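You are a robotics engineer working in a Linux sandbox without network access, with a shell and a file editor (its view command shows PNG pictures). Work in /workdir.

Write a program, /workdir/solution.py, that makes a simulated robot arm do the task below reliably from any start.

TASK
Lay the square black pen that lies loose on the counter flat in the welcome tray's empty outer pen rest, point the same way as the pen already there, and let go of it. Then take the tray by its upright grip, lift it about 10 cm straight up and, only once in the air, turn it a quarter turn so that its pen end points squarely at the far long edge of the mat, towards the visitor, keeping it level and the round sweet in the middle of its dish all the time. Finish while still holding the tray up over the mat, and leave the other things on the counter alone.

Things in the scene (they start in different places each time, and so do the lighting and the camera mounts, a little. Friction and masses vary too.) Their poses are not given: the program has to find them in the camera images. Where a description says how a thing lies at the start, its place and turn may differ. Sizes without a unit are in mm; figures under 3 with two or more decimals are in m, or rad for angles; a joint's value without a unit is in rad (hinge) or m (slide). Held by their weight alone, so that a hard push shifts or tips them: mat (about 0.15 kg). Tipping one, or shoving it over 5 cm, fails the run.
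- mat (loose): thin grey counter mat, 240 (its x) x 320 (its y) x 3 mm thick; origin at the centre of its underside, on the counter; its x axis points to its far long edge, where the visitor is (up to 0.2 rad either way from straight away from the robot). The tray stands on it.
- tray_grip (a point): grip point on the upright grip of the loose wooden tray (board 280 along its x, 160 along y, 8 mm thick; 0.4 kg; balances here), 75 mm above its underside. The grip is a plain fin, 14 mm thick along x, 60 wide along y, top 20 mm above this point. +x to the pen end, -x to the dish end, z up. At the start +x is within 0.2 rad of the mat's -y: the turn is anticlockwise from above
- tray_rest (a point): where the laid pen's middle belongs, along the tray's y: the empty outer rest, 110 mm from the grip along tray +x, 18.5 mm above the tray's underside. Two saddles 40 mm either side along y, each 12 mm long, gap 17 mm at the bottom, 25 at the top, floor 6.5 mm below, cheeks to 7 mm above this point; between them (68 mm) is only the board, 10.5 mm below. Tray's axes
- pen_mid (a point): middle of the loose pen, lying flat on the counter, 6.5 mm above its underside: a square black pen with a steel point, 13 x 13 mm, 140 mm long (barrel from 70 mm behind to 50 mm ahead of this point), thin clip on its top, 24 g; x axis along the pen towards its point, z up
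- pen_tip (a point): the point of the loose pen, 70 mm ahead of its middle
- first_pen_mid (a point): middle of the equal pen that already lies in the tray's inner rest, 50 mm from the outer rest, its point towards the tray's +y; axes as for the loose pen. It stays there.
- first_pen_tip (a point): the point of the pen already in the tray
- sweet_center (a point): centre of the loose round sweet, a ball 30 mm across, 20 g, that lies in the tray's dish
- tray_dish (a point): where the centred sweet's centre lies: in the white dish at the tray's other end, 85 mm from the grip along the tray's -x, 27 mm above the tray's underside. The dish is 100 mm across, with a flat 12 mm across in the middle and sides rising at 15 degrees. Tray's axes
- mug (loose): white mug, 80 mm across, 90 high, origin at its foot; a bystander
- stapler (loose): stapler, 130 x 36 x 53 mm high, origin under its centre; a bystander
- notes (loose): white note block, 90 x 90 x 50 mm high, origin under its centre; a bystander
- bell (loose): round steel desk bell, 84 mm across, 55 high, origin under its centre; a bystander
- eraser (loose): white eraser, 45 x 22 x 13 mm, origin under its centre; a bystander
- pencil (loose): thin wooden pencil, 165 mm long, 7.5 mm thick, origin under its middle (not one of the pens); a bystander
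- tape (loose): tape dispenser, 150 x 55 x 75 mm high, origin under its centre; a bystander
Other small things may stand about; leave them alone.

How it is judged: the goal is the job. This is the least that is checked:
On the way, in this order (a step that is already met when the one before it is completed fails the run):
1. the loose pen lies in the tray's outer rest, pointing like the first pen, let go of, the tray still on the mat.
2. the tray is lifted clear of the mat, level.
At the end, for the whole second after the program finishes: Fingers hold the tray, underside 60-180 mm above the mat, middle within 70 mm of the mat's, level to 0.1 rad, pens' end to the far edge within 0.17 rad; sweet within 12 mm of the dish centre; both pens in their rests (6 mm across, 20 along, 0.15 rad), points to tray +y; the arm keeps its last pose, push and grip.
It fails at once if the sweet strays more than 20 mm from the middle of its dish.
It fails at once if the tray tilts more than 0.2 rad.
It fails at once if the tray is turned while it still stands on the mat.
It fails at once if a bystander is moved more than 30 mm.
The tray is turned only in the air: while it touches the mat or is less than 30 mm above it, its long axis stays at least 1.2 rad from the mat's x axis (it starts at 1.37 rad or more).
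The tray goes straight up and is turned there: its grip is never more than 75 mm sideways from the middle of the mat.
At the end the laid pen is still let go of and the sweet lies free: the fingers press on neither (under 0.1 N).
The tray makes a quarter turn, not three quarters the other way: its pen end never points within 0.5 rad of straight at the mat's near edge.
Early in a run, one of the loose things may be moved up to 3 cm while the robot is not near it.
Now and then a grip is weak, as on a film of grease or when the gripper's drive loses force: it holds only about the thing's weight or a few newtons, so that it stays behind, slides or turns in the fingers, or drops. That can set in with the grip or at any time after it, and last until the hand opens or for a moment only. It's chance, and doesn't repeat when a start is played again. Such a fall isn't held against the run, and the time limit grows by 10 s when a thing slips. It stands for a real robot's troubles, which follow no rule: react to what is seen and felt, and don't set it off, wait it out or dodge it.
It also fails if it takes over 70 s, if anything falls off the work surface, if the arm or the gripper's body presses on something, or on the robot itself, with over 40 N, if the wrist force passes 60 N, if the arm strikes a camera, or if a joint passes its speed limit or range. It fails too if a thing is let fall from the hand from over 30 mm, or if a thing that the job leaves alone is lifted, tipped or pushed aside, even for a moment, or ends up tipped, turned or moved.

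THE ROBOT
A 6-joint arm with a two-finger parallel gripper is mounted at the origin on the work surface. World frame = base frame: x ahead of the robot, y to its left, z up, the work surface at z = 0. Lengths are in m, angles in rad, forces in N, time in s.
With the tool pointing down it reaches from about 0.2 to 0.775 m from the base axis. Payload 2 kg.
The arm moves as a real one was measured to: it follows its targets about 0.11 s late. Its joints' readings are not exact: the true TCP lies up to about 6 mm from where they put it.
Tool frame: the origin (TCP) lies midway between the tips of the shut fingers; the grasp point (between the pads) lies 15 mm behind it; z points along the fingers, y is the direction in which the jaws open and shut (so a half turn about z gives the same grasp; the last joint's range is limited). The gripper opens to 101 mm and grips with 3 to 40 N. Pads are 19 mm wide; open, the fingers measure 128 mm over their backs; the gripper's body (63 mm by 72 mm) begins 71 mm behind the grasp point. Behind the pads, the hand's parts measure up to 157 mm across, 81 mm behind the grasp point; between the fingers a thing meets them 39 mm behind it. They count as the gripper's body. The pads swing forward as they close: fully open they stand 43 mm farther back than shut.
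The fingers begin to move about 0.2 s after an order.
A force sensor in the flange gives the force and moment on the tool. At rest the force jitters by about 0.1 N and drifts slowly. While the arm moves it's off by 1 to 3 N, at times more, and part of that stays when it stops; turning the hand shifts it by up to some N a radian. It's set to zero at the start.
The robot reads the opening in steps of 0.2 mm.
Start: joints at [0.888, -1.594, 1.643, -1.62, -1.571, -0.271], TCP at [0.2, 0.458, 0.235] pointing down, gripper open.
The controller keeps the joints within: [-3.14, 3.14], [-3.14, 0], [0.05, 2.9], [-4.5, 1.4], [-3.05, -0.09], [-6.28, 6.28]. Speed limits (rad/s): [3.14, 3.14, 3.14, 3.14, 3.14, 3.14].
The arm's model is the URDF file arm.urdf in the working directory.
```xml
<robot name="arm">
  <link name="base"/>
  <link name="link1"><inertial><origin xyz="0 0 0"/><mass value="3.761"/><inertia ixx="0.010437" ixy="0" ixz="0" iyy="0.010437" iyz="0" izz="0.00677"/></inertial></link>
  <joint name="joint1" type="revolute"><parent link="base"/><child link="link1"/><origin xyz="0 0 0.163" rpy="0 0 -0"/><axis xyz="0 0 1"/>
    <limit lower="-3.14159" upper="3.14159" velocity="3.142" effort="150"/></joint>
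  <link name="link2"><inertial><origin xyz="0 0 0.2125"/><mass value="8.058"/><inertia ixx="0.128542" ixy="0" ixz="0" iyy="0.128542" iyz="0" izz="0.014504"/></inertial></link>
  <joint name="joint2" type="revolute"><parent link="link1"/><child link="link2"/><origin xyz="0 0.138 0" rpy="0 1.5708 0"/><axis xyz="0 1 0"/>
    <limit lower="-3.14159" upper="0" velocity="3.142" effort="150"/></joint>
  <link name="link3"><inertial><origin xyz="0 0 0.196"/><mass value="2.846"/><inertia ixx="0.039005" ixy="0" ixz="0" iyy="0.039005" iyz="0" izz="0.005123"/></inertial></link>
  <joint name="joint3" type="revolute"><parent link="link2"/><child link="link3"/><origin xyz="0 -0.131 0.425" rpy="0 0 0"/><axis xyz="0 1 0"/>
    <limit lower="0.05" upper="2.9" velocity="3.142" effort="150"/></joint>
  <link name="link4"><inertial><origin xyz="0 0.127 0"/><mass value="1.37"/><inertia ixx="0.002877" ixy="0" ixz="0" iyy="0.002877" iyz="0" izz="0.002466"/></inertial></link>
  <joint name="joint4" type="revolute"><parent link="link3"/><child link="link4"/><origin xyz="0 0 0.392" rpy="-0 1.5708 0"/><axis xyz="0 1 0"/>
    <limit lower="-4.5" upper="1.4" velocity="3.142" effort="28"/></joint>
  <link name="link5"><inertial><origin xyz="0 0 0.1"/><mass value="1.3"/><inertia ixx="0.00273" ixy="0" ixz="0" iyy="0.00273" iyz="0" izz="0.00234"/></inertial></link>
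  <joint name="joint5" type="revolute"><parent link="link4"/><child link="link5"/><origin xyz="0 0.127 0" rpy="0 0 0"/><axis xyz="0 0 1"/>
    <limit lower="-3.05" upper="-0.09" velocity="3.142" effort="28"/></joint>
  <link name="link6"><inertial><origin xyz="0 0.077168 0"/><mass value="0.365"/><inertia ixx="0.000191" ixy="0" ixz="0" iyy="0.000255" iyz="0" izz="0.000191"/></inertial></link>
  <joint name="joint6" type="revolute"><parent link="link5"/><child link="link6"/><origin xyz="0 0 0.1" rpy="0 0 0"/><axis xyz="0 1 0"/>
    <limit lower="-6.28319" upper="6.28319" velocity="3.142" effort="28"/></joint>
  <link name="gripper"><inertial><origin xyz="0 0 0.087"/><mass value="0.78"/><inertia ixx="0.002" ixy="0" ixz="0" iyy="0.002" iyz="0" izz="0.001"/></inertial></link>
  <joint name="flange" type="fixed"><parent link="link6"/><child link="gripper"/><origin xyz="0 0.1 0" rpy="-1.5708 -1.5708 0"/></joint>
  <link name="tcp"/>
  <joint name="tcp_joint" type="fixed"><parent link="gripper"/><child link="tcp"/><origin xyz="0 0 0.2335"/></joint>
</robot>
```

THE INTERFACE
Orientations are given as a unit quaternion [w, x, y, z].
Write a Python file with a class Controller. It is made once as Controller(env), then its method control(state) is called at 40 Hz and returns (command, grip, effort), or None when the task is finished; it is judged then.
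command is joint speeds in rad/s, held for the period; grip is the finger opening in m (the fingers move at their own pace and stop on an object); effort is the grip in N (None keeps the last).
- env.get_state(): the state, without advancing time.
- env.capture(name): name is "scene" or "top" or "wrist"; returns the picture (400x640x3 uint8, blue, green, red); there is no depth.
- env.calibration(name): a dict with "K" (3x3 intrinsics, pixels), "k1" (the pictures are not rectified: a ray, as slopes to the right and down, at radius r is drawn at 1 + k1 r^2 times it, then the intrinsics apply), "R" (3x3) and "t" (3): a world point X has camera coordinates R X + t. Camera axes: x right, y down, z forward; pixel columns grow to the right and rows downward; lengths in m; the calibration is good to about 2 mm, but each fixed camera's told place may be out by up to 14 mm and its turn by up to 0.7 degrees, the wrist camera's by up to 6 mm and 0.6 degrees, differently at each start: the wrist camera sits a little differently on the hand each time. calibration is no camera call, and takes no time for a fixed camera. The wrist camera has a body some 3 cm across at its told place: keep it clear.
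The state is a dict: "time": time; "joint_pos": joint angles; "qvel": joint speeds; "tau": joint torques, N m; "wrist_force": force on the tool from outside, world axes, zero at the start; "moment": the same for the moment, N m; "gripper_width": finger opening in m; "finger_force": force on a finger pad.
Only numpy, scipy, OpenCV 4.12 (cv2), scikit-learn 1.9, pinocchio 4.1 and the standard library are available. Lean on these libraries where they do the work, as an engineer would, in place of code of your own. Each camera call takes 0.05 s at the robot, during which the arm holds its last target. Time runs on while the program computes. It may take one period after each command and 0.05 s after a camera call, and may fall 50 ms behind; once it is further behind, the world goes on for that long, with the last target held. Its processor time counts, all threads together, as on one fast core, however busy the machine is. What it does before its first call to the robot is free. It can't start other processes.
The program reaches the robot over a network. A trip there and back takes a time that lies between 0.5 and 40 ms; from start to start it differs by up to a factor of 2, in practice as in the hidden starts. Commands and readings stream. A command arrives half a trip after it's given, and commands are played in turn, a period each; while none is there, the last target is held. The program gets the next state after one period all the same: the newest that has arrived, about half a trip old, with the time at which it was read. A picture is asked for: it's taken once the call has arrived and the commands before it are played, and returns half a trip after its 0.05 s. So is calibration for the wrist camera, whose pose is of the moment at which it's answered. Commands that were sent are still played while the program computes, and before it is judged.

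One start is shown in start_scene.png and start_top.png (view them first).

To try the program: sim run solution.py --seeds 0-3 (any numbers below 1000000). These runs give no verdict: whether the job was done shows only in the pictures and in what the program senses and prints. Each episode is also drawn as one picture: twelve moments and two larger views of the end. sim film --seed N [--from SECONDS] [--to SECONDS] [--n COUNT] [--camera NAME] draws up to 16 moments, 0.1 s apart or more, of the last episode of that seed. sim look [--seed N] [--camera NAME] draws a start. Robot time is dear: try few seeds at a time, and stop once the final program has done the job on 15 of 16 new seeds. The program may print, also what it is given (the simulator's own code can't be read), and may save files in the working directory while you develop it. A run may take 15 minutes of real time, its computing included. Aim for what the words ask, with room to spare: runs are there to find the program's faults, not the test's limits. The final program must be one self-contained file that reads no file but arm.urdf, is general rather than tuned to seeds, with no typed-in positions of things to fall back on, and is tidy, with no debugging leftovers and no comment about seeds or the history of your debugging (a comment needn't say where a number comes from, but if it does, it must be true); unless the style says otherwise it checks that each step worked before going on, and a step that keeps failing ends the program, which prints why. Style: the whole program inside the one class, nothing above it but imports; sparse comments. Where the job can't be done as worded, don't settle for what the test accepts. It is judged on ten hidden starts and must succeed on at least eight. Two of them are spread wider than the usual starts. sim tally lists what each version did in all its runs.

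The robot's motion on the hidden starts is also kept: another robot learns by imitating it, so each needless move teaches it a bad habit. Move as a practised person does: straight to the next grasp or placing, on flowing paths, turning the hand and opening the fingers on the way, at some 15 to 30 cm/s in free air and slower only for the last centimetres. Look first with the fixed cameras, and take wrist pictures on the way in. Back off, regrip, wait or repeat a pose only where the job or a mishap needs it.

View /workdir/start_scene.png

View /workdir/start_top.png

```bash
cd /workdir; ls -la; sim --help; sim run --help; sim look --help; sim film --help; nproc; which python python3; python3 -c "import cv2,pinocchio,scipy;print(cv2.__version__)"
```

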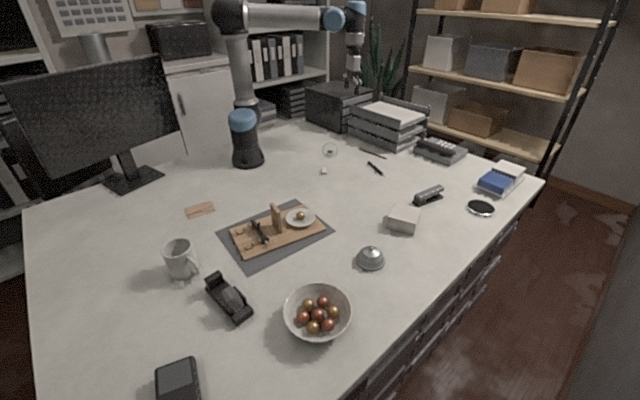

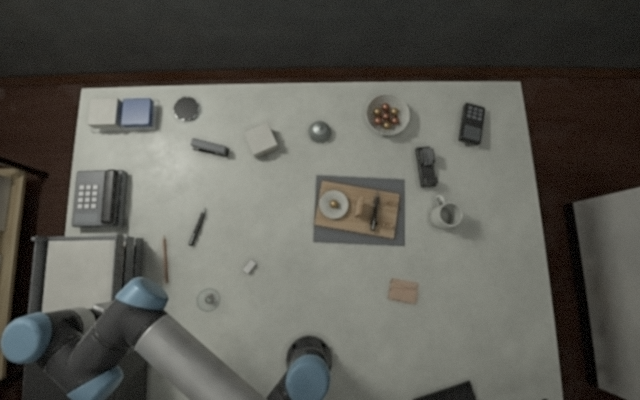

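```text
total 716
drwxr-xr-x  3 agent agent   4096 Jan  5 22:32 .
drwxr-xr-x 23 root  root    4096 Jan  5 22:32 ..
-rw-r--r--  1 agent agent   2854 Jan  1  1970 arm.urdf
drwxr-xr-x  2 agent agent   4096 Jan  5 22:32 pics
-rw-r--r--  1 agent agent 385501 Jan  1  1970 start_scene.png
-rw-r--r--  1 agent agent 324369 Jan  1  1970 start_top.png
usage: sim [-h] {run,look,film,tally} ...

positional arguments:
  {run,look,film,tally}

options:
  -h, --help            show this help message and exit
usage: sim run [-h] [--seeds SEEDS] [--film] program

positional arguments:
  program

options:
  -h, --help     show this help message and exit
  --seeds SEEDS
  --film
usage: sim look [-h] [--seed SEED] [--camera CAMERA]

options:
  -h, --help       show this help message and exit
  --seed SEED
  --camera CAMERA
usage: sim film [-h] [--seed SEED] [--from START] [--to STOP] [--n N]
                [--camera CAMERA]

options:
  -h, --help       show this help message and exit
  --seed SEED
  --from START
  --to STOP
  --n N
  --camera CAMERA
4
/bin/python
/bin/python3
4.12.0
```

```bash
cd /workdir; mkdir -p d; cat > probe.py <<'E'
import numpy as np, cv2, pickle, time, os
class Controller:
    def __init__(s, env):
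        s.env=env
    def control(s, st):
        d={'st':st}
        for n in ('top','scene','wrist'):
            d[n]=(s.env.capture(n), s.env.calibration(n))
            print(n, s.env.get_state()['time'])
        d['top2']=s.env.capture('top')
        f='d/p_%d.pkl'%(time.time()*1000)
        pickle.dump(d,open('/workdir/'+f,'wb')); print(f, os.getcwd())
        np.set_printoptions(precision=4,suppress=True)
        for n in ('top','scene','wrist'):
            c=d[n][1]; print(n,np.array(c['K']).ravel(),c['k1'],np.array(c['R']).ravel(),-np.array(c['R']).T@c['t'])
        print(st)
        return None
E
sim run probe.py --seeds 0-7; ls d pics
```

```text
seed 0: ran (1.5 s)
  peaks (forces smoothed over 0.04 s; joint_speed as a share of its limit): {'wrist_N': 0.02, 'joint_speed': 0.0}
  printed:
    top 0.05
    scene 0.1
    wrist 0.15
    d/p_1799188504157.pkl /workdir
    top [341.2961   0.     318.8049   0.     341.2961 197.8757   0.       0.
       1.    ] -0.043713382294463574 [-0.0309 -0.9995 -0.0028 -0.9774  0.0308 -0.2092  0.2092 -0.0037 -0.9779] [ 0.3129 -0.0367  1.1943]
    scene [298.589    0.     319.7357   0.     298.589  204.5393   0.       0.
       1.    ] -0.045483923238856326 [ 0.688   0.7257  0.0037  0.4241 -0.3981 -0.8134 -0.5888  0.5612 -0.5817] [ 1.1255 -0.5885  0.6619]
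    wrist [344.477    0.     312.6869   0.     344.477  200.1296   0.       0.
       1.    ] 0.005983929180554465 [ 0.9167 -0.3995 -0.0007 -0.3651 -0.8384  0.4047 -0.1623 -0.3708 -0.9144] [0.2352 0.5437 0.4094]
    {'time': 0.0, 'joint_pos': array([ 0.8877, -1.5939,  1.6434, -1.6203, -1.5708, -0.2713]), 'qvel': array([ 0.0009, -0.0004, -0.0012, -0.001 , -0.0006,  0.    ]), 'tau': array([  0.0029, -21.5922, -22.4922,  -2.3845,   0.0051,   0.0014]), 'wrist_force': array([0., 0., 0.]), 'moment': array([-0.0001, -0.0009,  0.0006]), 'finger_force': 0.0, 'gripper_width': 0.100905}
seed 1: ran (1.5 s)
  peaks (forces smoothed over 0.04 s; joint_speed as a share of its limit): {'wrist_N': 0.02, 'joint_speed': 0.0}
  printed:
    top 0.05
    scene 0.1
    wrist 0.15
    d/p_1799188504217.pkl /workdir
    top [341.2961   0.     318.8049   0.     341.2961 197.8757   0.       0.
       1.    ] -0.043713382294463574 [-0.0395 -0.9991 -0.0149 -0.9752  0.0418 -0.2173  0.2177  0.0059 -0.976 ] [ 0.2855 -0.0232  1.209 ]
    scene [298.589    0.     319.7357   0.     298.589  204.5393   0.       0.
       1.    ] -0.045483923238856326 [ 0.6993  0.7147  0.0114  0.4015 -0.3796 -0.8335 -0.5914  0.5875 -0.5524] [ 1.1318 -0.6075  0.6159]
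    wrist [344.477    0.     312.6869   0.     344.477  200.1296   0.       0.
       1.    ] 0.005983929180554465 [ 0.9167 -0.3995 -0.0007 -0.3651 -0.8384  0.4047 -0.1623 -0.3708 -0.9144] [0.2352 0.5437 0.4095]
    {'time': 0.0, 'joint_pos': array([ 0.8877, -1.5939,  1.6434, -1.6203, -1.5708, -0.2713]), 'qvel': array([-0.0001,  0.0003, -0.001 , -0.0004,  0.0023,  0.0013]), 'tau': array([  0.0036, -21.5969, -22.4904,  -2.3839,   0.0091,   0.0033]), 'wrist_force': array([0., 0., 0.]), 'moment': array([0.0106, 0.007 , 0.004 ]), 'finger_force': 0.0, 'gripper_width': 0.100905}
seed 2: ran (1.5 s)
  peaks (forces smoothed over 0.04 s; joint_speed as a share of its limit): {'wrist_N': 0.02, 'joint_speed': 0.0}
  printed:
    top 0.05
    scene 0.1
    wrist 0.15
    d/p_1799188504041.pkl /workdir
    top [341.2961   0.     318.8049   0.     341.2961 197.8757   0.       0.
       1.    ] -0.043713382294463574 [-0.1041 -0.9946  0.0002 -0.9707  0.1015 -0.2176  0.2164 -0.0228 -0.976 ] [ 0.3039 -0.01    1.2232]
    scene [298.589    0.     319.7357   0.     298.589  204.5393   0.       0.
       1.    ] -0.045483923238856326 [ 0.6802  0.7328 -0.0153  0.4177 -0.4047 -0.8135 -0.6023  0.547  -0.5814] [ 1.1423 -0.5759  0.6398]
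    wrist [344.477    0.     312.6869   0.     344.477  200.1296   0.       0.
       1.    ] 0.005983929180554465 [ 0.9167 -0.3995 -0.0007 -0.3651 -0.8384  0.4047 -0.1623 -0.3708 -0.9144] [0.2352 0.5437 0.4095]
    {'time': 0.0, 'joint_pos': array([ 0.8877, -1.5939,  1.6434, -1.6203, -1.5708, -0.2713]), 'qvel': array([-0.0003, -0.0006,  0.0012,  0.0002,  0.0015, -0.0011]), 'tau': array([  0.0029, -21.6001, -22.4923,  -2.3845,   0.0055,  -0.0026]), 'wrist_force': array([0., 0., 0.]), 'moment': array([-0.0002,  0.0015,  0.0012]), 'finger_force': 0.0, 'gripper_width': 0.100905}
seed 3: ran (1.5 s)
  peaks (forces smoothed over 0.04 s; joint_speed as a share of its limit): {'wrist_N': 0.02, 'joint_speed': 0.0}
  printed:
    top 0.05
    scene 0.1
    wrist 0.15
    d/p_1799188504039.pkl /workdir
    top [341.2961   0.     318.8049   0.     341.2961 197.8757   0.       0.
       1.    ] -0.043713382294463574 [ 0.0233 -0.9997 -0.0016 -0.9828 -0.0227 -0.1833  0.1832  0.0058 -0.9831] [ 0.316  -0.0263  1.2225]
    scene [298.589    0.     319.7357   0.     298.589  204.5393   0.       0.
       1.    ] -0.045483923238856326 [ 0.6807  0.7326 -0.0056  0.4258 -0.4018 -0.8107 -0.5961  0.5494 -0.5854] [ 1.1441 -0.5895  0.6416]
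    wrist [344.477    0.     312.6869   0.     344.477  200.1296   0.       0.
       1.    ] 0.005983929180554465 [ 0.9167 -0.3995 -0.0007 -0.3651 -0.8384  0.4047 -0.1623 -0.3708 -0.9144] [0.2352 0.5437 0.4094]
    {'time': 0.0, 'joint_pos': array([ 0.8877, -1.5939,  1.6434, -1.6203, -1.5708, -0.2713]), 'qvel': array([-0.0005,  0.0008,  0.0004,  0.0005,  0.0003, -0.0007]), 'tau': array([ -0.0001, -21.6054, -22.4931,  -2.3805,   0.0072,  -0.0006]), 'wrist_force': array([0., 0., 0.]), 'moment': array([-0.0083,  0.0013,  0.0063]), 'finger_force': 0.0, 'gripper_width': 0.100905}
seed 4: ran (1.5 s)
  peaks (forces smoothed over 0.04 s; joint_speed as a share of its limit): {'wrist_N': 0.02, 'joint_speed': 0.0}
  printed:
    top 0.05
    scene 0.1
    wrist 0.15
    d/p_1799188508365.pkl /workdir
    top [341.2961   0.     318.8049   0.     341.2961 197.8757   0.       0.
       1.    ] -0.043713382294463574 [ 0.0809 -0.9967  0.0024 -0.9726 -0.0795 -0.2184  0.2179  0.0153 -0.9759] [ 0.2882 -0.0374  1.2089]
    scene [298.589    0.     319.7357   0.     298.589  204.5393   0.       0.
       1.    ] -0.045483923238856326 [ 0.6733  0.7392 -0.0127  0.4075 -0.3854 -0.8279 -0.6169  0.5523 -0.5607] [ 1.1408 -0.5668  0.6481]
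    wrist [344.477    0.     312.6869   0.     344.477  200.1296   0.       0.
       1.    ] 0.005983929180554465 [ 0.9167 -0.3995 -0.0007 -0.3651 -0.8384  0.4047 -0.1623 -0.3708 -0.9144] [0.2352 0.5438 0.4095]
    {'time': 0.0, 'joint_pos': array([ 0.8877, -1.5939,  1.6434, -1.6203, -1.5708, -0.2713]), 'qvel': array([ 0.    ,  0.0004, -0.0002, -0.001 , -0.    ,  0.0004]), 'tau': array([  0.0022, -21.6029, -22.4931,  -2.3831,   0.0023,  -0.002 ]), 'wrist_force': array([0., 0., 0.]), 'moment': array([ 0.0015, -0.0028,  0.0129]), 'finger_force': 0.0, 'gripper_width': 0.100905}
seed 5: ran (1.5 s)
  peaks (forces smoothed over 0.04 s; joint_speed as a share of its limit): {'wrist_N': 0.02, 'joint_speed': 0.0}
  printed:
    top 0.05
    scene 0.1
    wrist 0.15
    d/p_1799188508165.pkl /workdir
    top [341.2961   0.     318.8049   0.     341.2961 197.8757   0.       0.
       1.    ] -0.043713382294463574 [-0.1113 -0.9938 -0.0029 -0.972   0.1095 -0.2081  0.2071 -0.0203 -0.9781] [ 0.2996 -0.0139  1.1989]
    scene [298.589    0.     319.7357   0.     298.589  204.5393   0.       0.
       1.    ] -0.045483923238856326 [ 0.6874  0.7262  0.0125  0.4231 -0.3863 -0.8196 -0.5903  0.5687 -0.5728] [ 1.1357 -0.5956  0.6445]
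    wrist [344.477    0.     312.6869   0.     344.477  200.1296   0.       0.
       1.    ] 0.005983929180554465 [ 0.9167 -0.3995 -0.0007 -0.3651 -0.8384  0.4047 -0.1623 -0.3708 -0.9144] [0.2352 0.5437 0.4095]
    {'time': 0.0, 'joint_pos': array([ 0.8877, -1.5939,  1.6434, -1.6203, -1.5708, -0.2713]), 'qvel': array([ 0.0006,  0.0016, -0.0005, -0.0017,  0.0011, -0.    ]), 'tau': array([  0.0026, -21.6095, -22.4967,  -2.3815,   0.0013,   0.0016]), 'wrist_force': array([0., 0., 0.]), 'moment': array([-0.0124, -0.0044, -0.0011]), 'finger_force': 0.0, 'gripper_width': 0.100905}
seed 6: ran (1.5 s)
  peaks (forces smoothed over 0.04 s; joint_speed as a share of its limit): {'wrist_N': 0.02, 'joint_speed': 0.0}
  printed:
    top 0.05
    scene 0.1
    wrist 0.15
    d/p_1799188508046.pkl /workdir
    top [341.2961   0.     318.8049   0.     341.2961 197.8757   0.       0.
       1.    ] -0.043713382294463574 [ 0.0157 -0.9998  0.0079 -0.9803 -0.0169 -0.1968  0.1969 -0.0047 -0.9804] [ 0.3232 -0.0379  1.207 ]
    scene [298.589    0.     319.7357   0.     298.589  204.5393   0.       0.
       1.    ] -0.045483923238856326 [ 0.6904  0.7234  0.0069  0.4209 -0.3939 -0.8171 -0.5884  0.567  -0.5765] [ 1.1291 -0.5875  0.6533]
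    wrist [344.477    0.     312.6869   0.     344.477  200.1296   0.       0.
       1.    ] 0.005983929180554465 [ 0.9167 -0.3995 -0.0007 -0.3651 -0.8384  0.4047 -0.1623 -0.3708 -0.9144] [0.2352 0.5437 0.4095]
    {'time': 0.0, 'joint_pos': array([ 0.8877, -1.5939,  1.6434, -1.6203, -1.5708, -0.2713]), 'qvel': array([-0.0006,  0.0013,  0.0004, -0.0011,  0.0002,  0.0005]), 'tau': array([  0.0011, -21.6033, -22.4926,  -2.3797,   0.0089,   0.0016]), 'wrist_force': array([0., 0., 0.]), 'moment': array([ 0.0015, -0.0083,  0.0057]), 'finger_force': 0.0, 'gripper_width': 0.100905}
seed 7: ran (1.5 s)
  peaks (forces smoothed over 0.04 s; joint_speed as a share of its limit): {'wrist_N': 0.02, 'joint_speed': 0.0}
  printed:
    top 0.05
    scene 0.1
    wrist 0.15
    d/p_1799188508202.pkl /workdir
    top [341.2961   0.     318.8049   0.     341.2961 197.8757   0.       0.
       1.    ] -0.043713382294463574 [ 0.1106 -0.9938  0.0078 -0.9672 -0.1094 -0.2295  0.2289  0.0178 -0.9733] [ 0.2803 -0.0368  1.1951]
    scene [298.589    0.     319.7357   0.     298.589  204.5393   0.       0.
       1.    ] -0.045483923238856326 [ 0.7128  0.7009 -0.0253  0.3794 -0.4157 -0.8266 -0.5898  0.5797 -0.5622] [ 1.1176 -0.599   0.6179]
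    wrist [344.477    0.     312.6869   0.     344.477  200.1296   0.       0.
       1.    ] 0.005983929180554465 [ 0.9167 -0.3995 -0.0007 -0.3651 -0.8384  0.4047 -0.1623 -0.3708 -0.9144] [0.2352 0.5437 0.4095]
    {'time': 0.0, 'joint_pos': array([ 0.8877, -1.5939,  1.6434, -1.6203, -1.5708, -0.2713]), 'qvel': array([-0.0004,  0.0001,  0.0003, -0.0002,  0.0019, -0.0008]), 'tau': array([  0.0021, -21.5992, -22.4955,  -2.3763,   0.0027,  -0.005 ]), 'wrist_force': array([0., 0., 0.]), 'moment': array([ 0.0098, -0.0034, -0.0091]), 'finger_force': 0.0, 'gripper_width': 0.100905}
8 run
d:
p_1799188504039.pkl
p_1799188504041.pkl
p_1799188504157.pkl
p_1799188504217.pkl
p_1799188508046.pkl
p_1799188508165.pkl
p_1799188508202.pkl
p_1799188508365.pkl

pics:
```

```bash
cd /workdir/d; i=0; for n in 504157 504217 504041 504039 508365 508165 508046 508202; do mv p_1799188$n.pkl s$i.pkl; i=$((i+1)); done; cd ..; cat > v.py <<'E'
import pickle,cv2,numpy as np
D=[pickle.load(open(f'd/s{i}.pkl','rb')) for i in range(8)]
for n in ('top','scene','wrist'):
    cv2.imwrite(f'pics/all_{n}.png',np.vstack([np.hstack([D[2*r+c][n][0] for c in range(2)]) for r in range(4)]))
print([np.std(d['top'][0].astype(float)-d['top2']) for d in D])
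E
python v.py
```

View /workdir/pics/all_top.png

View /workdir/pics/all_scene.png

View /workdir/pics/all_wrist.png

```text
[np.float64(3.1898847136546817), np.float64(2.6553579751992), np.float64(3.4060110739015648), np.float64(2.989663069006172), np.float64(3.548393180961222), np.float64(3.2586230555026034), np.float64(2.7842063405825557), np.float64(3.2756518222786526)]
```

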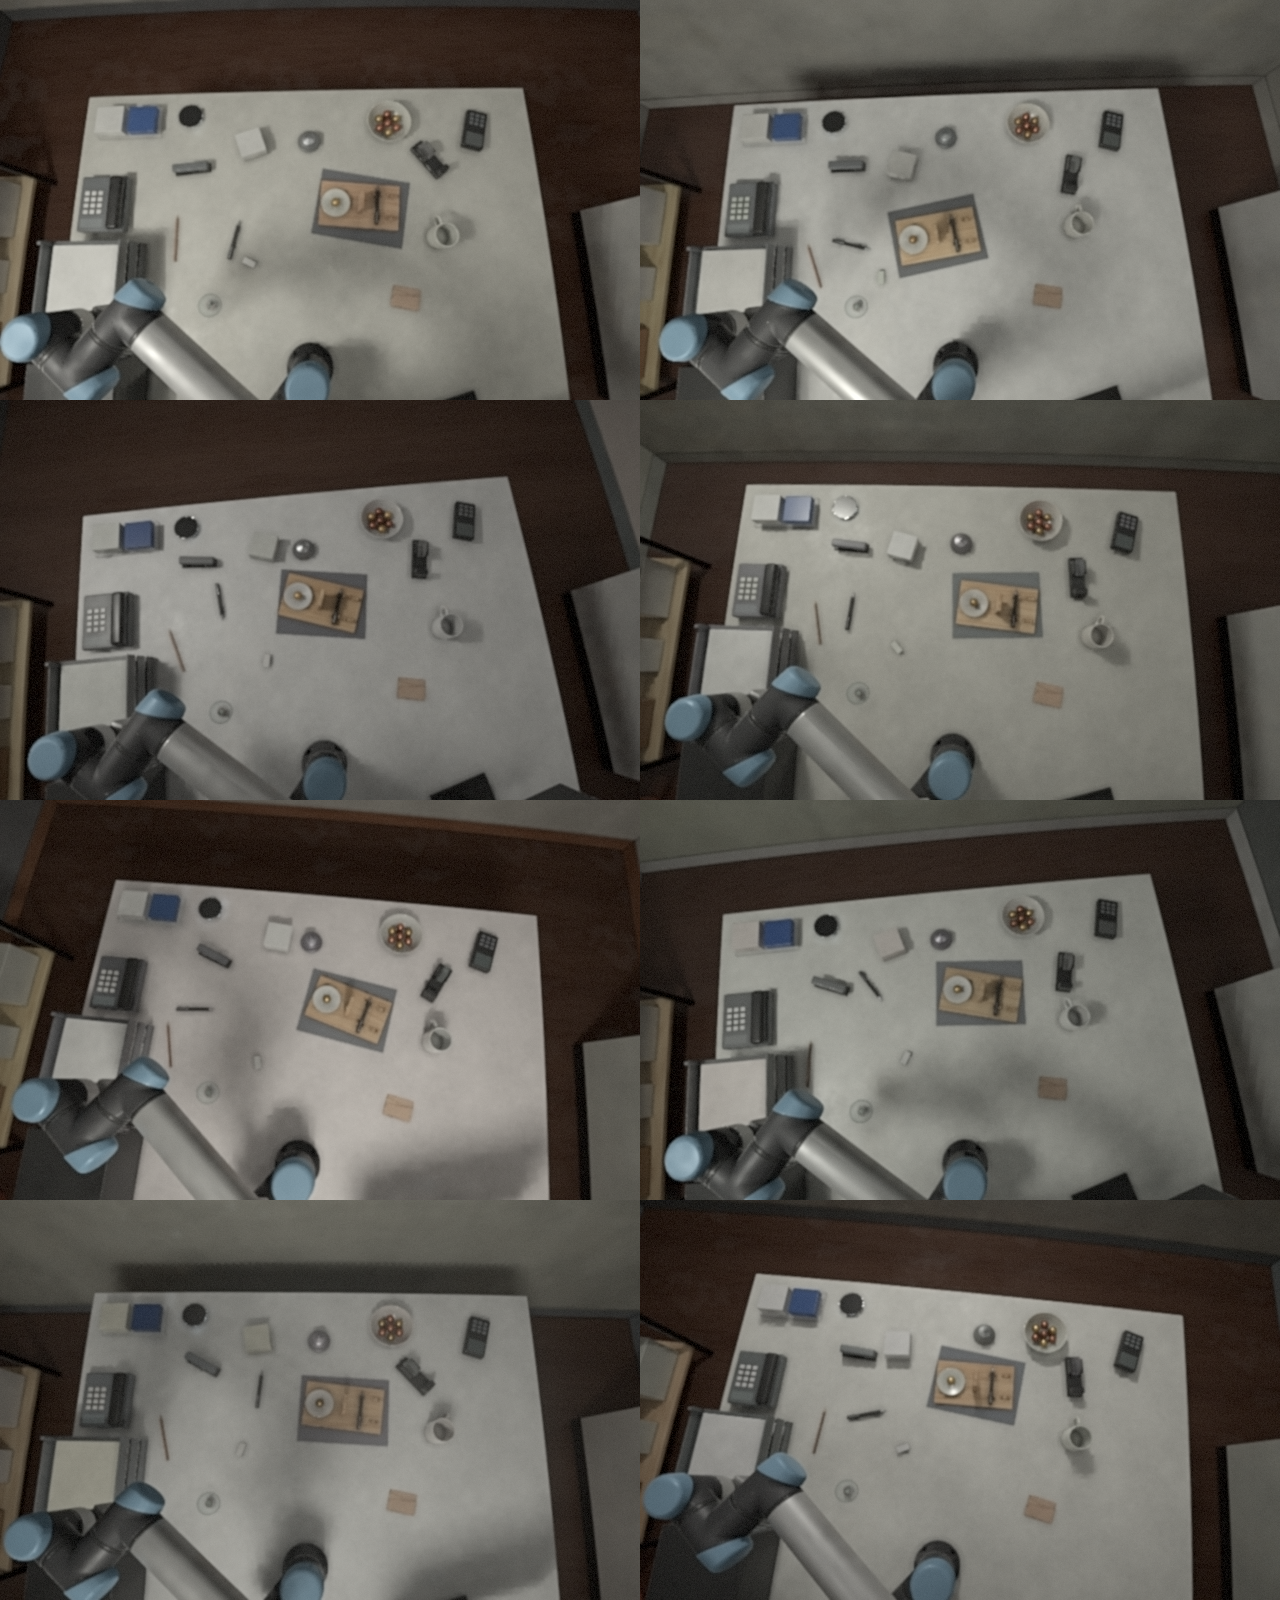

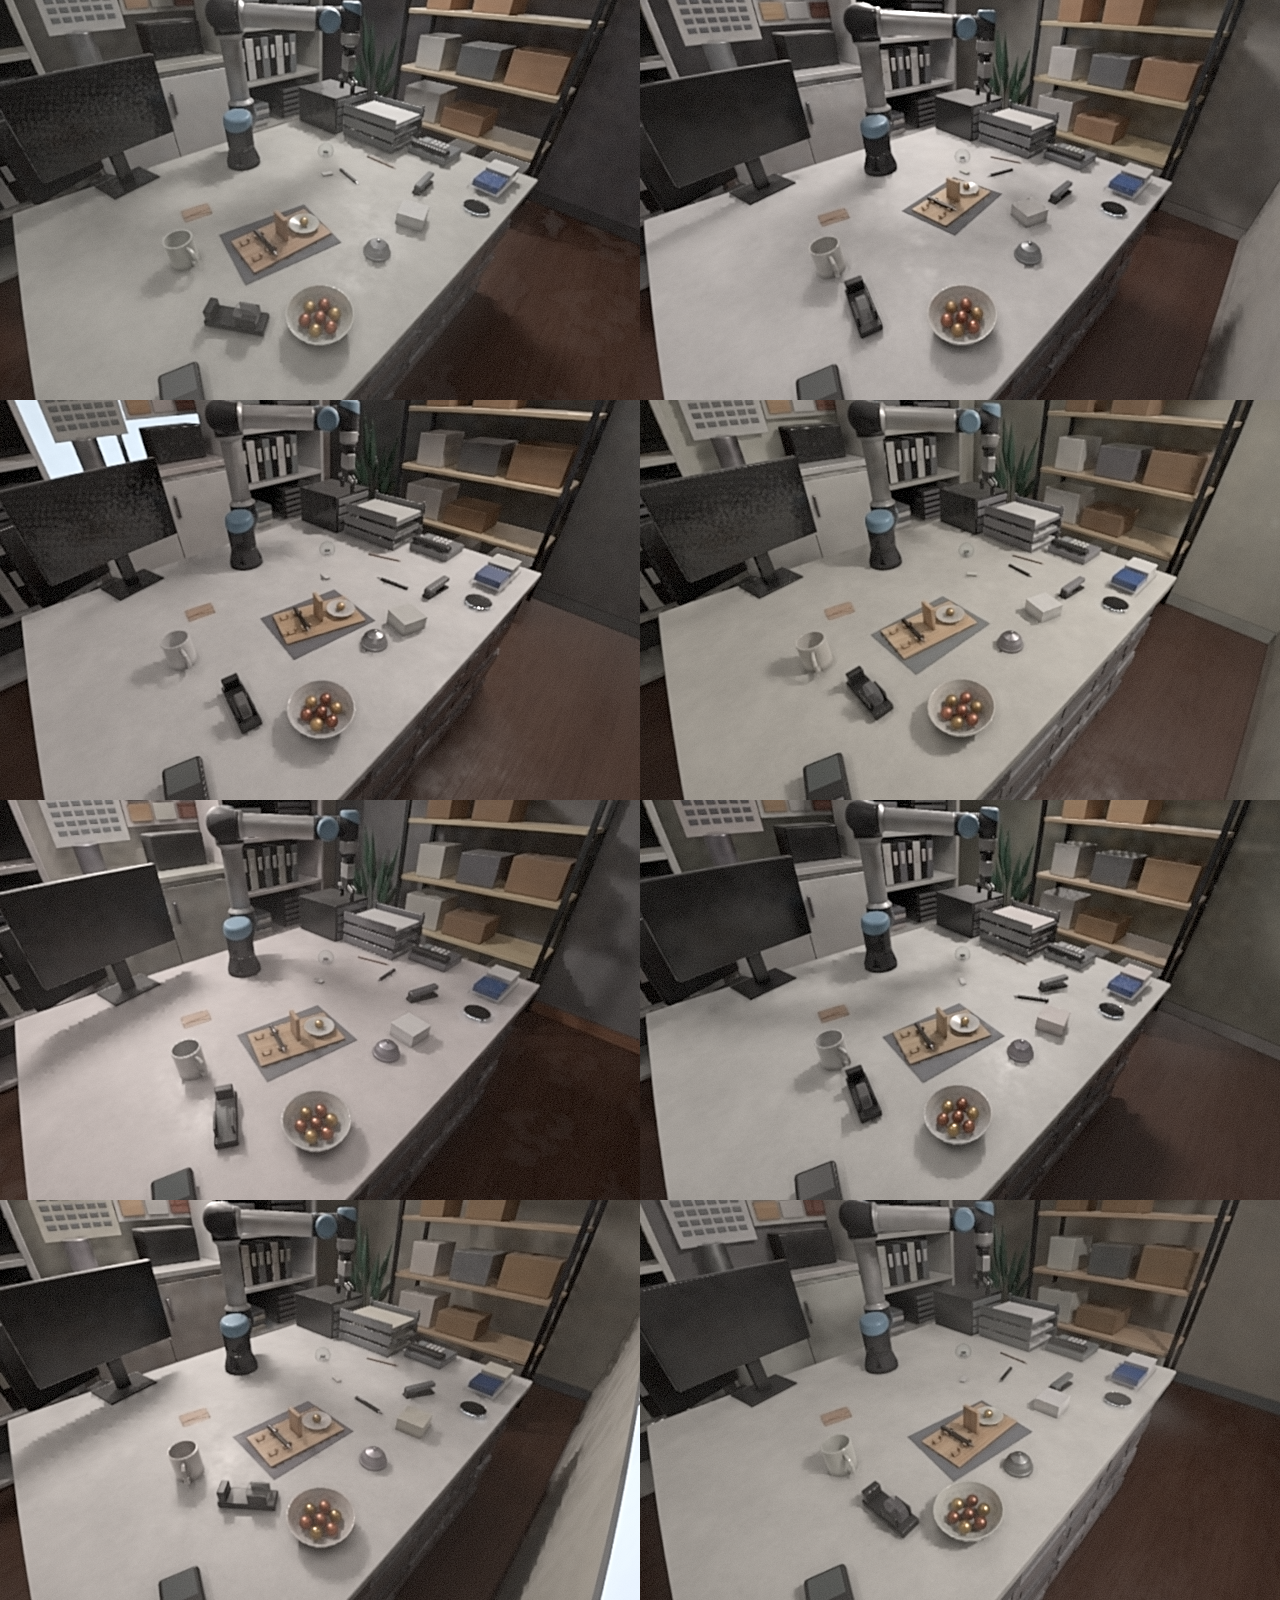

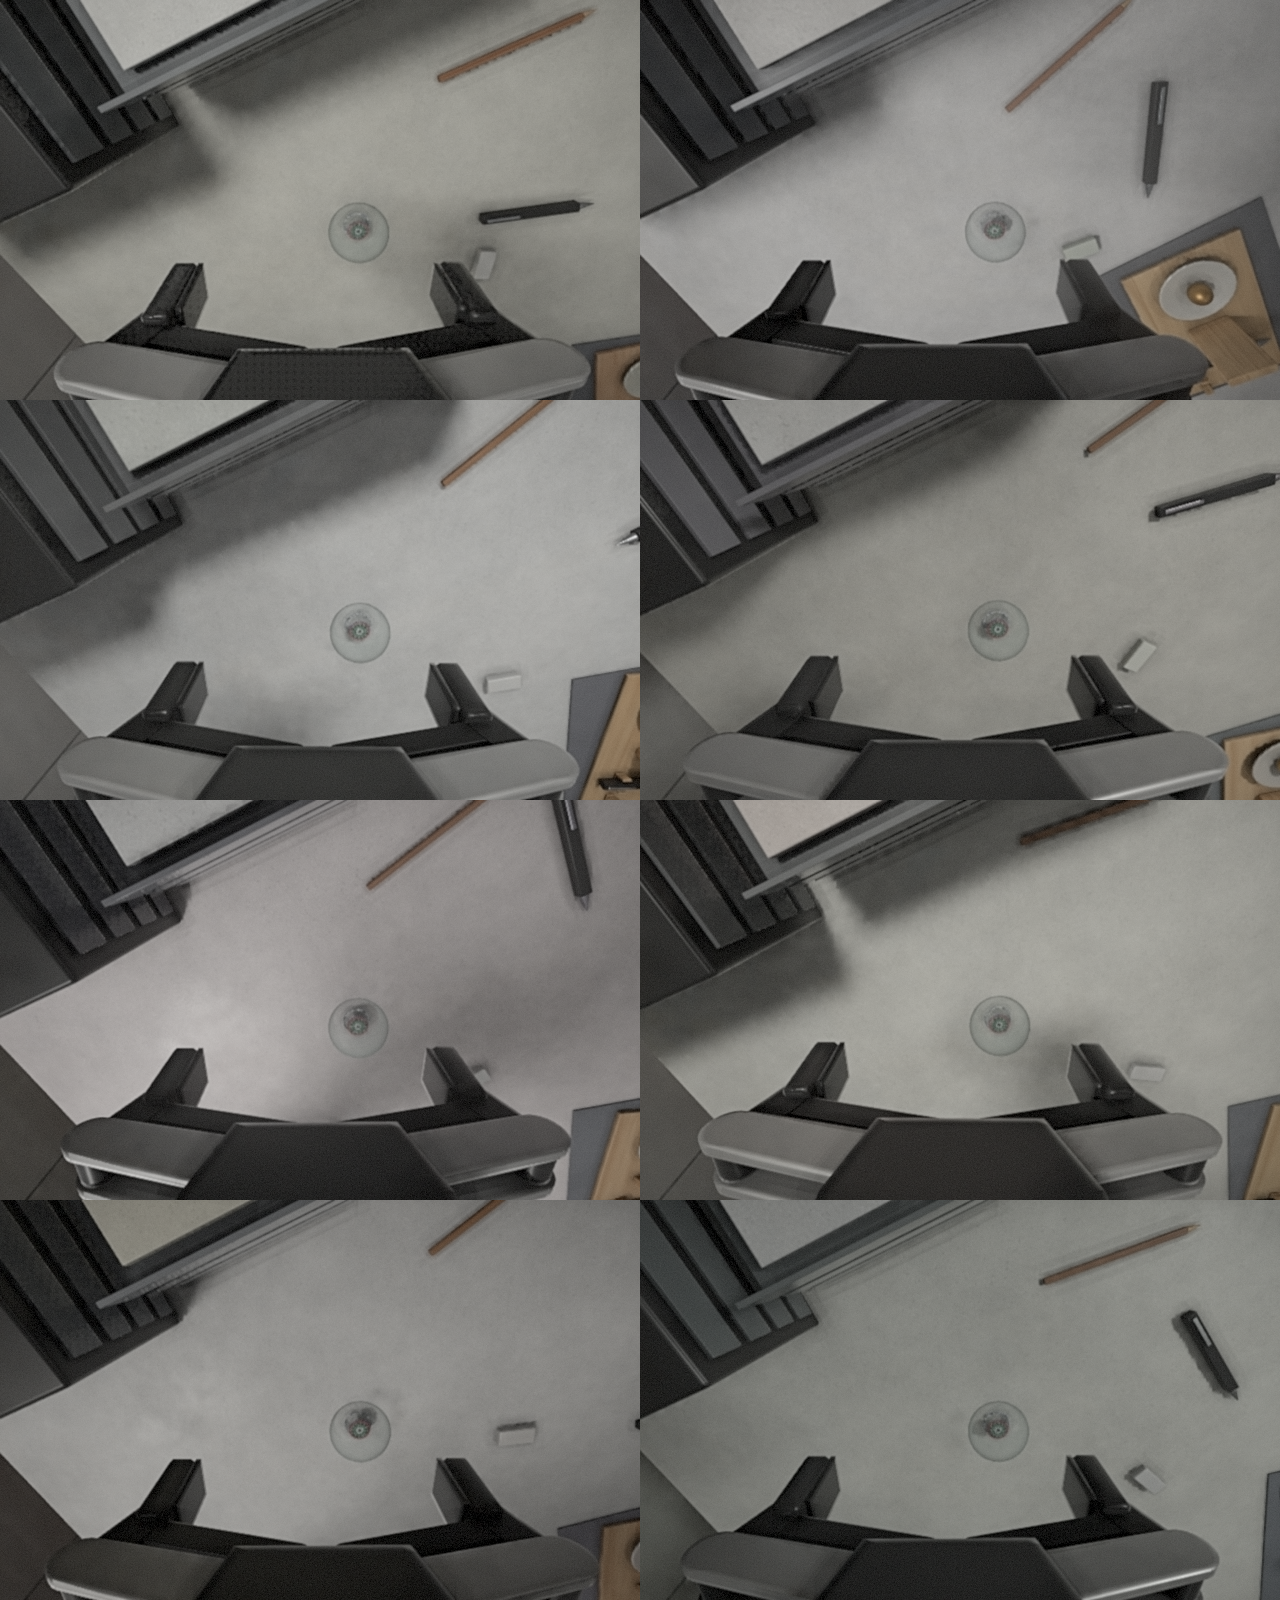

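```bash
cd /workdir; cat > v.py <<'E'
import pickle,cv2,numpy as np, pinocchio as pin
D=[pickle.load(open(f'd/s{i}.pkl','rb')) for i in range(8)]
g=lambda a:(255*(a/255.)**.6).astype(np.uint8)
rows=[np.hstack([cv2.resize(g(D[i]['wrist'][0][230:350,a:a+120]),None,fx=5,fy=5,interpolation=cv2.INTER_CUBIC) for a in (110,410)]) for i in (2,4,5)]
cv2.imwrite('pics/f.png',np.vstack(rows))
m=pin.buildModelFromUrdf('arm.urdf');d=m.createData()
np.set_printoptions(precision=5,suppress=True)
for x in D[:3]:
  pin.framesForwardKinematics(m,d,x['st']['joint_pos']);T=d.oMf[m.getFrameId('tcp')].homogeneous
  c=x['wrist'][1];C=np.eye(4);C[:3,:3]=c['R'];C[:3,3]=c['t']
  print(T,np.linalg.inv(C@T),sep='\n')
E
python v.py
```

View /workdir/pics/f.png

```text
[[ 0.40025  0.91641  0.       0.20012]
 [ 0.91641 -0.40025 -0.00001  0.4582 ]
 [-0.       0.00001 -1.       0.23499]
 [ 0.       0.       0.       1.     ]]
[[ 0.00083 -0.91445 -0.4047   0.09243]
 [ 1.       0.00104 -0.0003  -0.00211]
 [ 0.0007  -0.4047   0.91445 -0.17445]
 [ 0.       0.       0.       1.     ]]
[[ 0.40026  0.9164   0.       0.20012]
 [ 0.9164  -0.40026 -0.00001  0.4582 ]
 [-0.       0.00001 -1.       0.23499]
 [ 0.       0.       0.       1.     ]]
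[[ 0.00084 -0.91445 -0.4047   0.09243]
 [ 1.       0.00105 -0.0003  -0.00211]
 [ 0.0007  -0.4047   0.91445 -0.17446]
 [ 0.       0.       0.       1.     ]]
[[ 0.40026  0.9164   0.       0.20012]
 [ 0.9164  -0.40026 -0.00001  0.4582 ]
 [-0.       0.00001 -1.       0.23499]
 [ 0.       0.       0.       1.     ]]
[[ 0.00084 -0.91445 -0.4047   0.09242]
 [ 1.       0.00105 -0.0003  -0.0021 ]
 [ 0.0007  -0.4047   0.91445 -0.17448]
 [ 0.       0.       0.       1.     ]]
```

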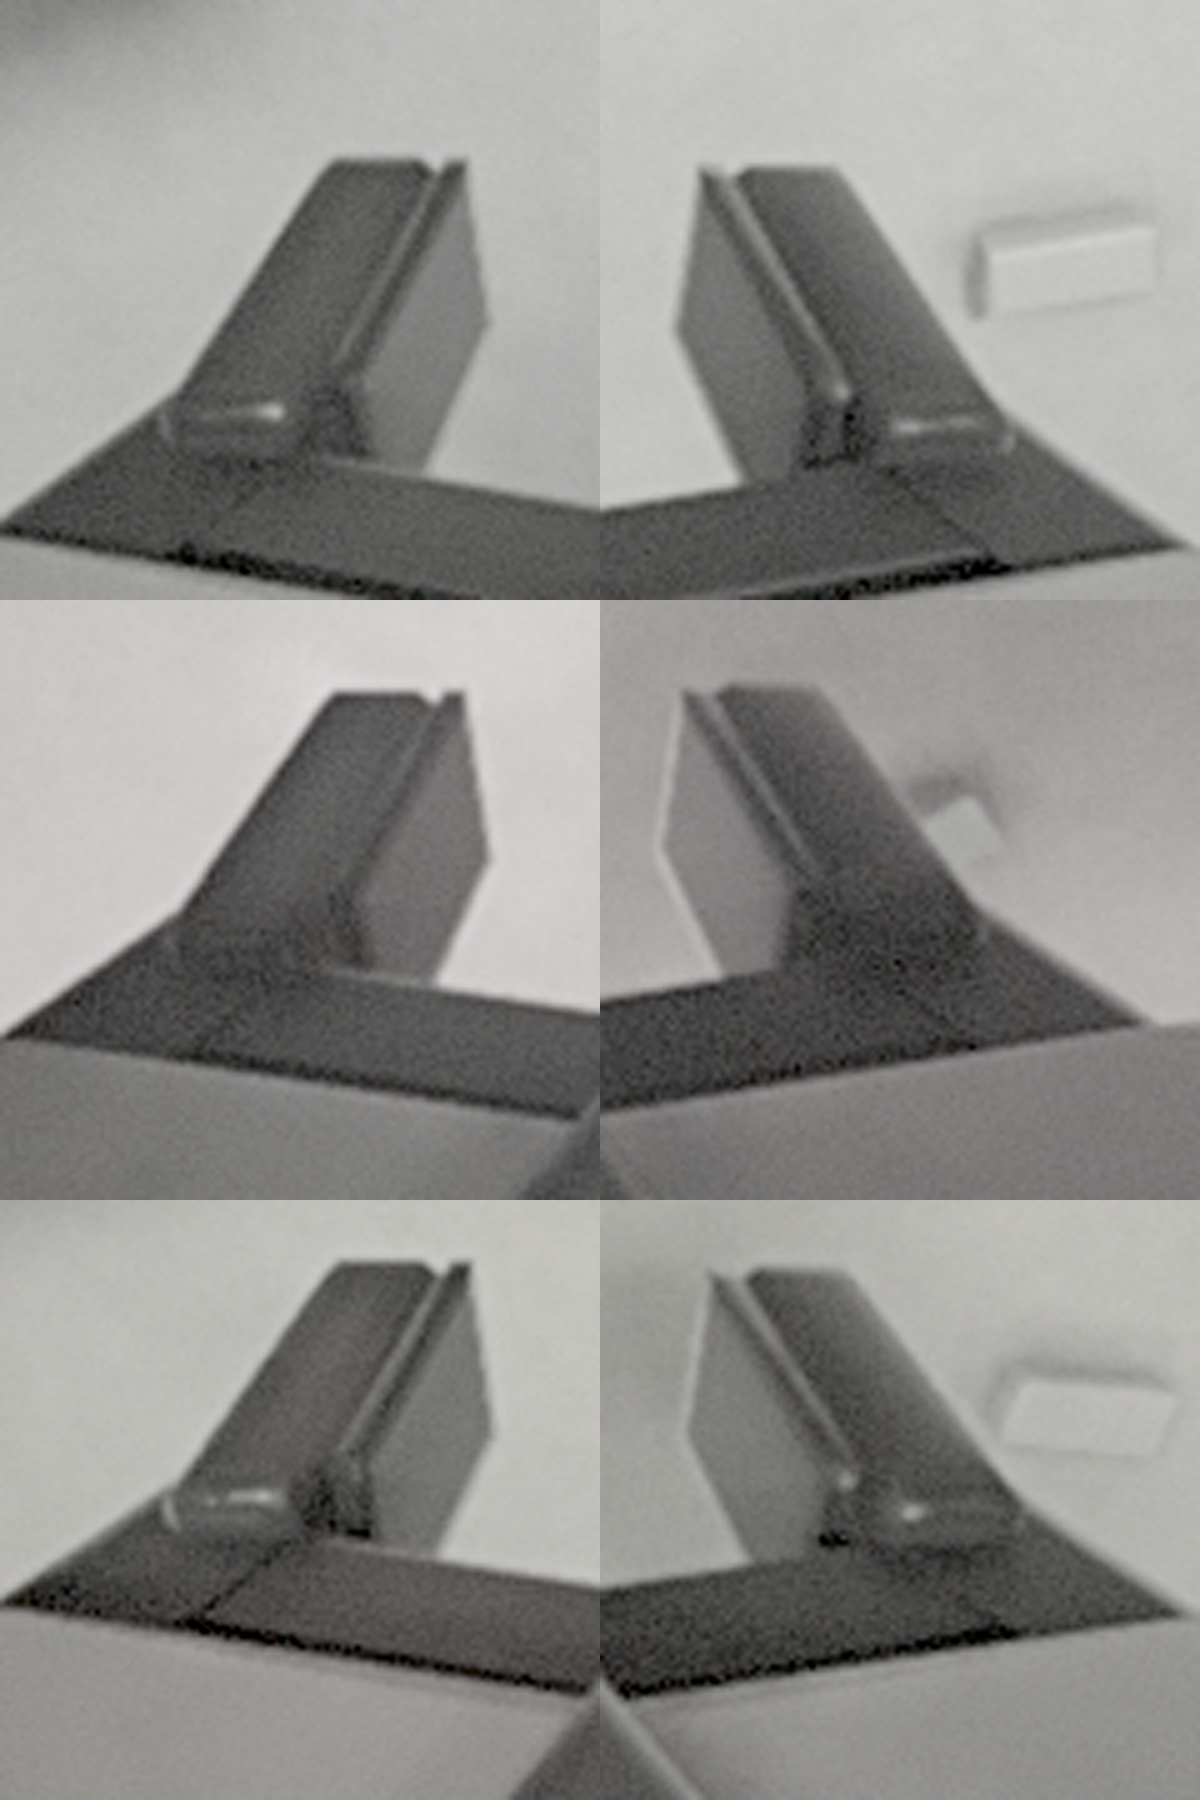

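```bash
cd /workdir; cat > base.py <<'E'
import cv2
import numpy as np
import pinocchio as pin
from scipy.optimize import least_squares


class Base:
    DT = 0.025
    def __init__(self, env):
        self.env = env
        self.model = pin.buildModelFromUrdf("arm.urdf")
        self.data = self.model.createData()
        self.tcp = self.model.getFrameId("tcp")
        self.script = self.run()
    def control(self, state):
        self.state = state
        return next(self.script, None)
    def fk(self, q):
        pin.framesForwardKinematics(self.model, self.data, np.asarray(q))
        return self.data.oMf[self.tcp].copy()
    @staticmethod
    def wrap(a, period=2*np.pi):
        return (a + period/2) % period - period/2
    @staticmethod
    def place(pose, pts):
        return np.asarray(pts, float) @ pin.rpy.rpyToMatrix(0, 0, float(pose[3])).T + pose[:3]
    @staticmethod
    def project(view, pts):
        c = pts @ view["R"].T + view["t"]
        s = c[..., :2] / np.maximum(c[..., 2:], 1e-3)
        r2 = np.minimum((s * s).sum(-1, keepdims=True), 4)
        return s * (1 + view["k1"] * r2) * np.diag(view["K"])[:2] + view["K"][:2, 2]
    def rectify(self, view, low, high, z, cell):
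        x, y = np.meshgrid(np.arange(low[0], high[0], cell), np.arange(low[1], high[1], cell))
        uv = self.project(view, np.dstack([x, y, np.full_like(x, z)]))
        return cv2.remap(view["image"], uv.astype(np.float32), None, cv2.INTER_LINEAR).astype(np.float32)
    @staticmethod
    def warmth(bgr):
        return (bgr[..., 2] - bgr[..., 0]) / (bgr[..., 2] + bgr[..., 0] + 20)
    def find_tray(self, view):
        low, cell = np.array([0.1, -0.6]), 0.004
        flat = self.rectify(view, low, (0.9, 0.6), 0.011, cell)
        wood = (cv2.blur(self.warmth(flat), (3, 3)) > 0.14).astype(np.uint8)
        wood = cv2.morphologyEx(wood, cv2.MORPH_CLOSE, np.ones((5, 5), np.uint8))
        best, least = None, 0.07
        for outline in cv2.findContours(wood, cv2.RETR_LIST, cv2.CHAIN_APPROX_SIMPLE)[0]:
            centre, (a, b), angle = cv2.minAreaRect(outline)
            misfit = abs(max(a, b) * cell - 0.28) + abs(min(a, b) * cell - 0.16)
            if misfit < least:
                yaw = np.radians(angle + (90 if b > a else 0)) % np.pi - np.pi
                best, least = np.r_[low + cell * np.array(centre), 0.003, yaw], misfit
        return best
    def find_pens(self, view, low, high, z=0.0065):
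        cell = 0.003
        flat = self.rectify(view, low, high, z, cell)
        light = np.log(flat[..., 2] + 10)
        ridge = cv2.morphologyEx(light, cv2.MORPH_BLACKHAT, np.ones((11, 11), np.uint8))
        seeds = np.argwhere((ridge > 0.35) & (ridge > 0.8 * cv2.dilate(ridge, None)))[:, ::-1].astype(np.float32)
        if not len(seeds):
            return []
        along = np.linspace(-0.05, 0.05, 7)
        probes = np.array([(a, b, 0) for b in (0, -0.018, 0.018) for a in along] + [(-0.085, 0, 0), (0.085, 0, 0)])
        yaws = np.arange(0, np.pi, np.pi / 40)
        scores = []
        for yaw in yaws:
            offsets = (self.place(np.array([0, 0, 0, yaw]), probes)[:, None, :2] / cell).astype(np.float32)
            v = cv2.remap(light, seeds + offsets, None, cv2.INTER_LINEAR)
            side = np.minimum(v[7:14], v[14:21])
            contrast = side - v[:7]
            ends = v[21:].min(0) - v[:7].mean(0)
            scores.append(np.minimum((contrast.mean(0) + contrast.min(0)) / 2, ends))
        score, turn = np.max(scores, 0), np.argmax(scores, 0)
        found = []
        while score.max() > 0.1 and len(found) < 4:
            i = score.argmax()
            found.append(np.r_[low + cell * seeds[i], z, yaws[turn[i]], score[i]])
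            score[np.linalg.norm(seeds - seeds[i], axis=1) * cell < 0.035] = 0
        return found
E
cat > t1.py <<'E'
from base import *
import pickle,time
np.set_printoptions(precision=3,suppress=True)
Base.run=lambda s:None
b=Base(None)
for i in range(8):
    d=pickle.load(open(f'd/s{i}.pkl','rb'))
    for n in ('top','scene'):
        v=dict(d[n][1],image=d[n][0]);t=time.process_time()
        print(i,n,b.find_tray(v),b.find_pens(v,np.array([.1,-.65]),(.8,.65)),round(time.process_time()-t,3))
E
OMP_NUM_THREADS=1 python t1.py
```

```text
0 top [ 0.536 -0.184  0.003 -1.678] [array([0.427, 0.256, 0.006, 2.906, 0.624]), array([0.676, 0.424, 0.006, 1.649, 0.383]), array([ 0.538, -0.248,  0.006,  0.   ,  0.37 ]), array([0.352, 0.631, 0.006, 0.   , 0.289])] 0.031
0 scene None [array([0.388, 0.28 , 0.006, 2.906, 0.669]), array([ 0.484, -0.227,  0.006,  3.063,  0.334]), array([0.403, 0.493, 0.006, 0.   , 0.312]), array([0.67 , 0.454, 0.006, 1.649, 0.308])] 0.025
1 top [ 0.424  0.063  0.003 -1.414] [array([0.406, 0.382, 0.006, 1.257, 0.662]), array([0.676, 0.4  , 0.006, 1.571, 0.534]), array([0.424, 0.004, 0.006, 0.236, 0.342]), array([0.334, 0.502, 0.006, 0.314, 0.311])] 0.027
1 scene [ 0.425  0.035  0.003 -1.363] [array([0.421, 0.355, 0.006, 1.335, 1.26 ]), array([0.712, 0.373, 0.006, 1.649, 0.652]), array([ 0.412, -0.014,  0.006,  0.079,  0.613]), array([ 0.643, -0.473,  0.006,  2.906,  0.444])] 0.028
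2 top [ 0.557 -0.046  0.003 -1.91 ] [array([0.607, 0.322, 0.006, 0.079, 0.672]), array([0.745, 0.4  , 0.006, 1.492, 0.597]), array([ 0.523, -0.098,  0.006,  2.906,  0.465]), array([0.622, 0.091, 0.006, 2.906, 0.37 ])] 0.027
2 scene [ 0.518 -0.035  0.003 -1.893] [array([0.58 , 0.331, 0.006, 0.079, 1.287]), array([ 0.49 , -0.08 ,  0.006,  2.827,  0.746]), array([0.739, 0.412, 0.006, 1.571, 0.53 ]), array([ 0.679, -0.398,  0.006,  2.906,  0.444])] 0.03
3 top [ 0.516 -0.16   0.003 -1.667] [array([0.472, 0.373, 0.006, 3.063, 0.739]), array([0.718, 0.391, 0.006, 1.492, 0.688]), array([0.175, 0.514, 0.006, 1.414, 0.441]), array([ 0.511, -0.218,  0.006,  2.985,  0.413])] 0.025
3 scene [ 0.498 -0.155  0.003 -1.661] [array([0.481, 0.367, 0.006, 3.063, 1.28 ]), array([ 0.487, -0.203,  0.006,  3.063,  0.795]), array([0.445, 0.475, 0.006, 0.236, 0.48 ]), array([0.526, 0.361, 0.006, 2.906, 0.368])] 0.025
4 top [ 0.527 -0.126  0.003 -1.88 ] [array([0.481, 0.427, 0.006, 1.649, 0.651]), array([0.346, 0.496, 0.006, 0.236, 0.328]), array([ 0.46 , -0.26 ,  0.006,  2.827,  0.302]), array([ 0.496, -0.179,  0.006,  2.827,  0.289])] 0.026
4 scene [ 0.507 -0.124  0.003 -1.776] [array([0.466, 0.445, 0.006, 1.649, 0.814]), array([0.46 , 0.481, 0.006, 1.806, 0.308]), array([ 0.661, -0.422,  0.006,  2.67 ,  0.302]), array([ 0.475, -0.167,  0.006,  2.985,  0.292])] 0.029
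5 top [ 0.557 -0.12   0.003 -1.849] [array([0.64 , 0.277, 0.006, 0.55 , 0.78 ]), array([ 0.529, -0.176,  0.006,  2.906,  0.463]), array([ 0.505, -0.254,  0.006,  2.985,  0.302]), array([0.61 , 0.256, 0.006, 0.707, 0.266])] 0.025
5 scene [ 0.556 -0.149  0.003 -1.547] [array([0.64 , 0.274, 0.006, 0.55 , 1.34 ]), array([ 0.511, -0.167,  0.006,  2.906,  0.489]), array([0.61 , 0.253, 0.006, 0.707, 0.43 ]), array([ 0.553, -0.182,  0.006,  2.906,  0.38 ])] 0.029
6 top [ 0.531 -0.131  0.003 -1.664] [array([0.586, 0.172, 0.006, 3.063, 0.54 ]), array([0.577, 0.013, 0.006, 0.   , 0.279]), array([ 0.514, -0.188,  0.006,  2.985,  0.243]), array([0.22 , 0.529, 0.006, 1.021, 0.239])] 0.024
6 scene None [array([0.589, 0.178, 0.006, 3.063, 0.834]), array([ 0.499, -0.179,  0.006,  3.063,  0.328]), array([0.625, 0.175, 0.006, 2.906, 0.298]), array([0.418, 0.508, 0.006, 0.236, 0.294])] 0.028
7 top [ 0.616 -0.064  0.003 -1.52 ] [array([0.46 , 0.31 , 0.006, 1.885, 0.78 ]), array([0.673, 0.376, 0.006, 1.492, 0.76 ]), array([0.193, 0.544, 0.006, 1.492, 0.376]), array([0.379, 0.46 , 0.006, 3.063, 0.37 ])] 0.025
7 scene [ 0.597 -0.06   0.003 -1.54 ] [array([0.454, 0.337, 0.006, 1.885, 0.889]), array([ 0.592, -0.104,  0.006,  0.   ,  0.574]), array([0.466, 0.301, 0.006, 1.963, 0.403]), array([0.382, 0.481, 0.006, 3.063, 0.402])] 0.025
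```

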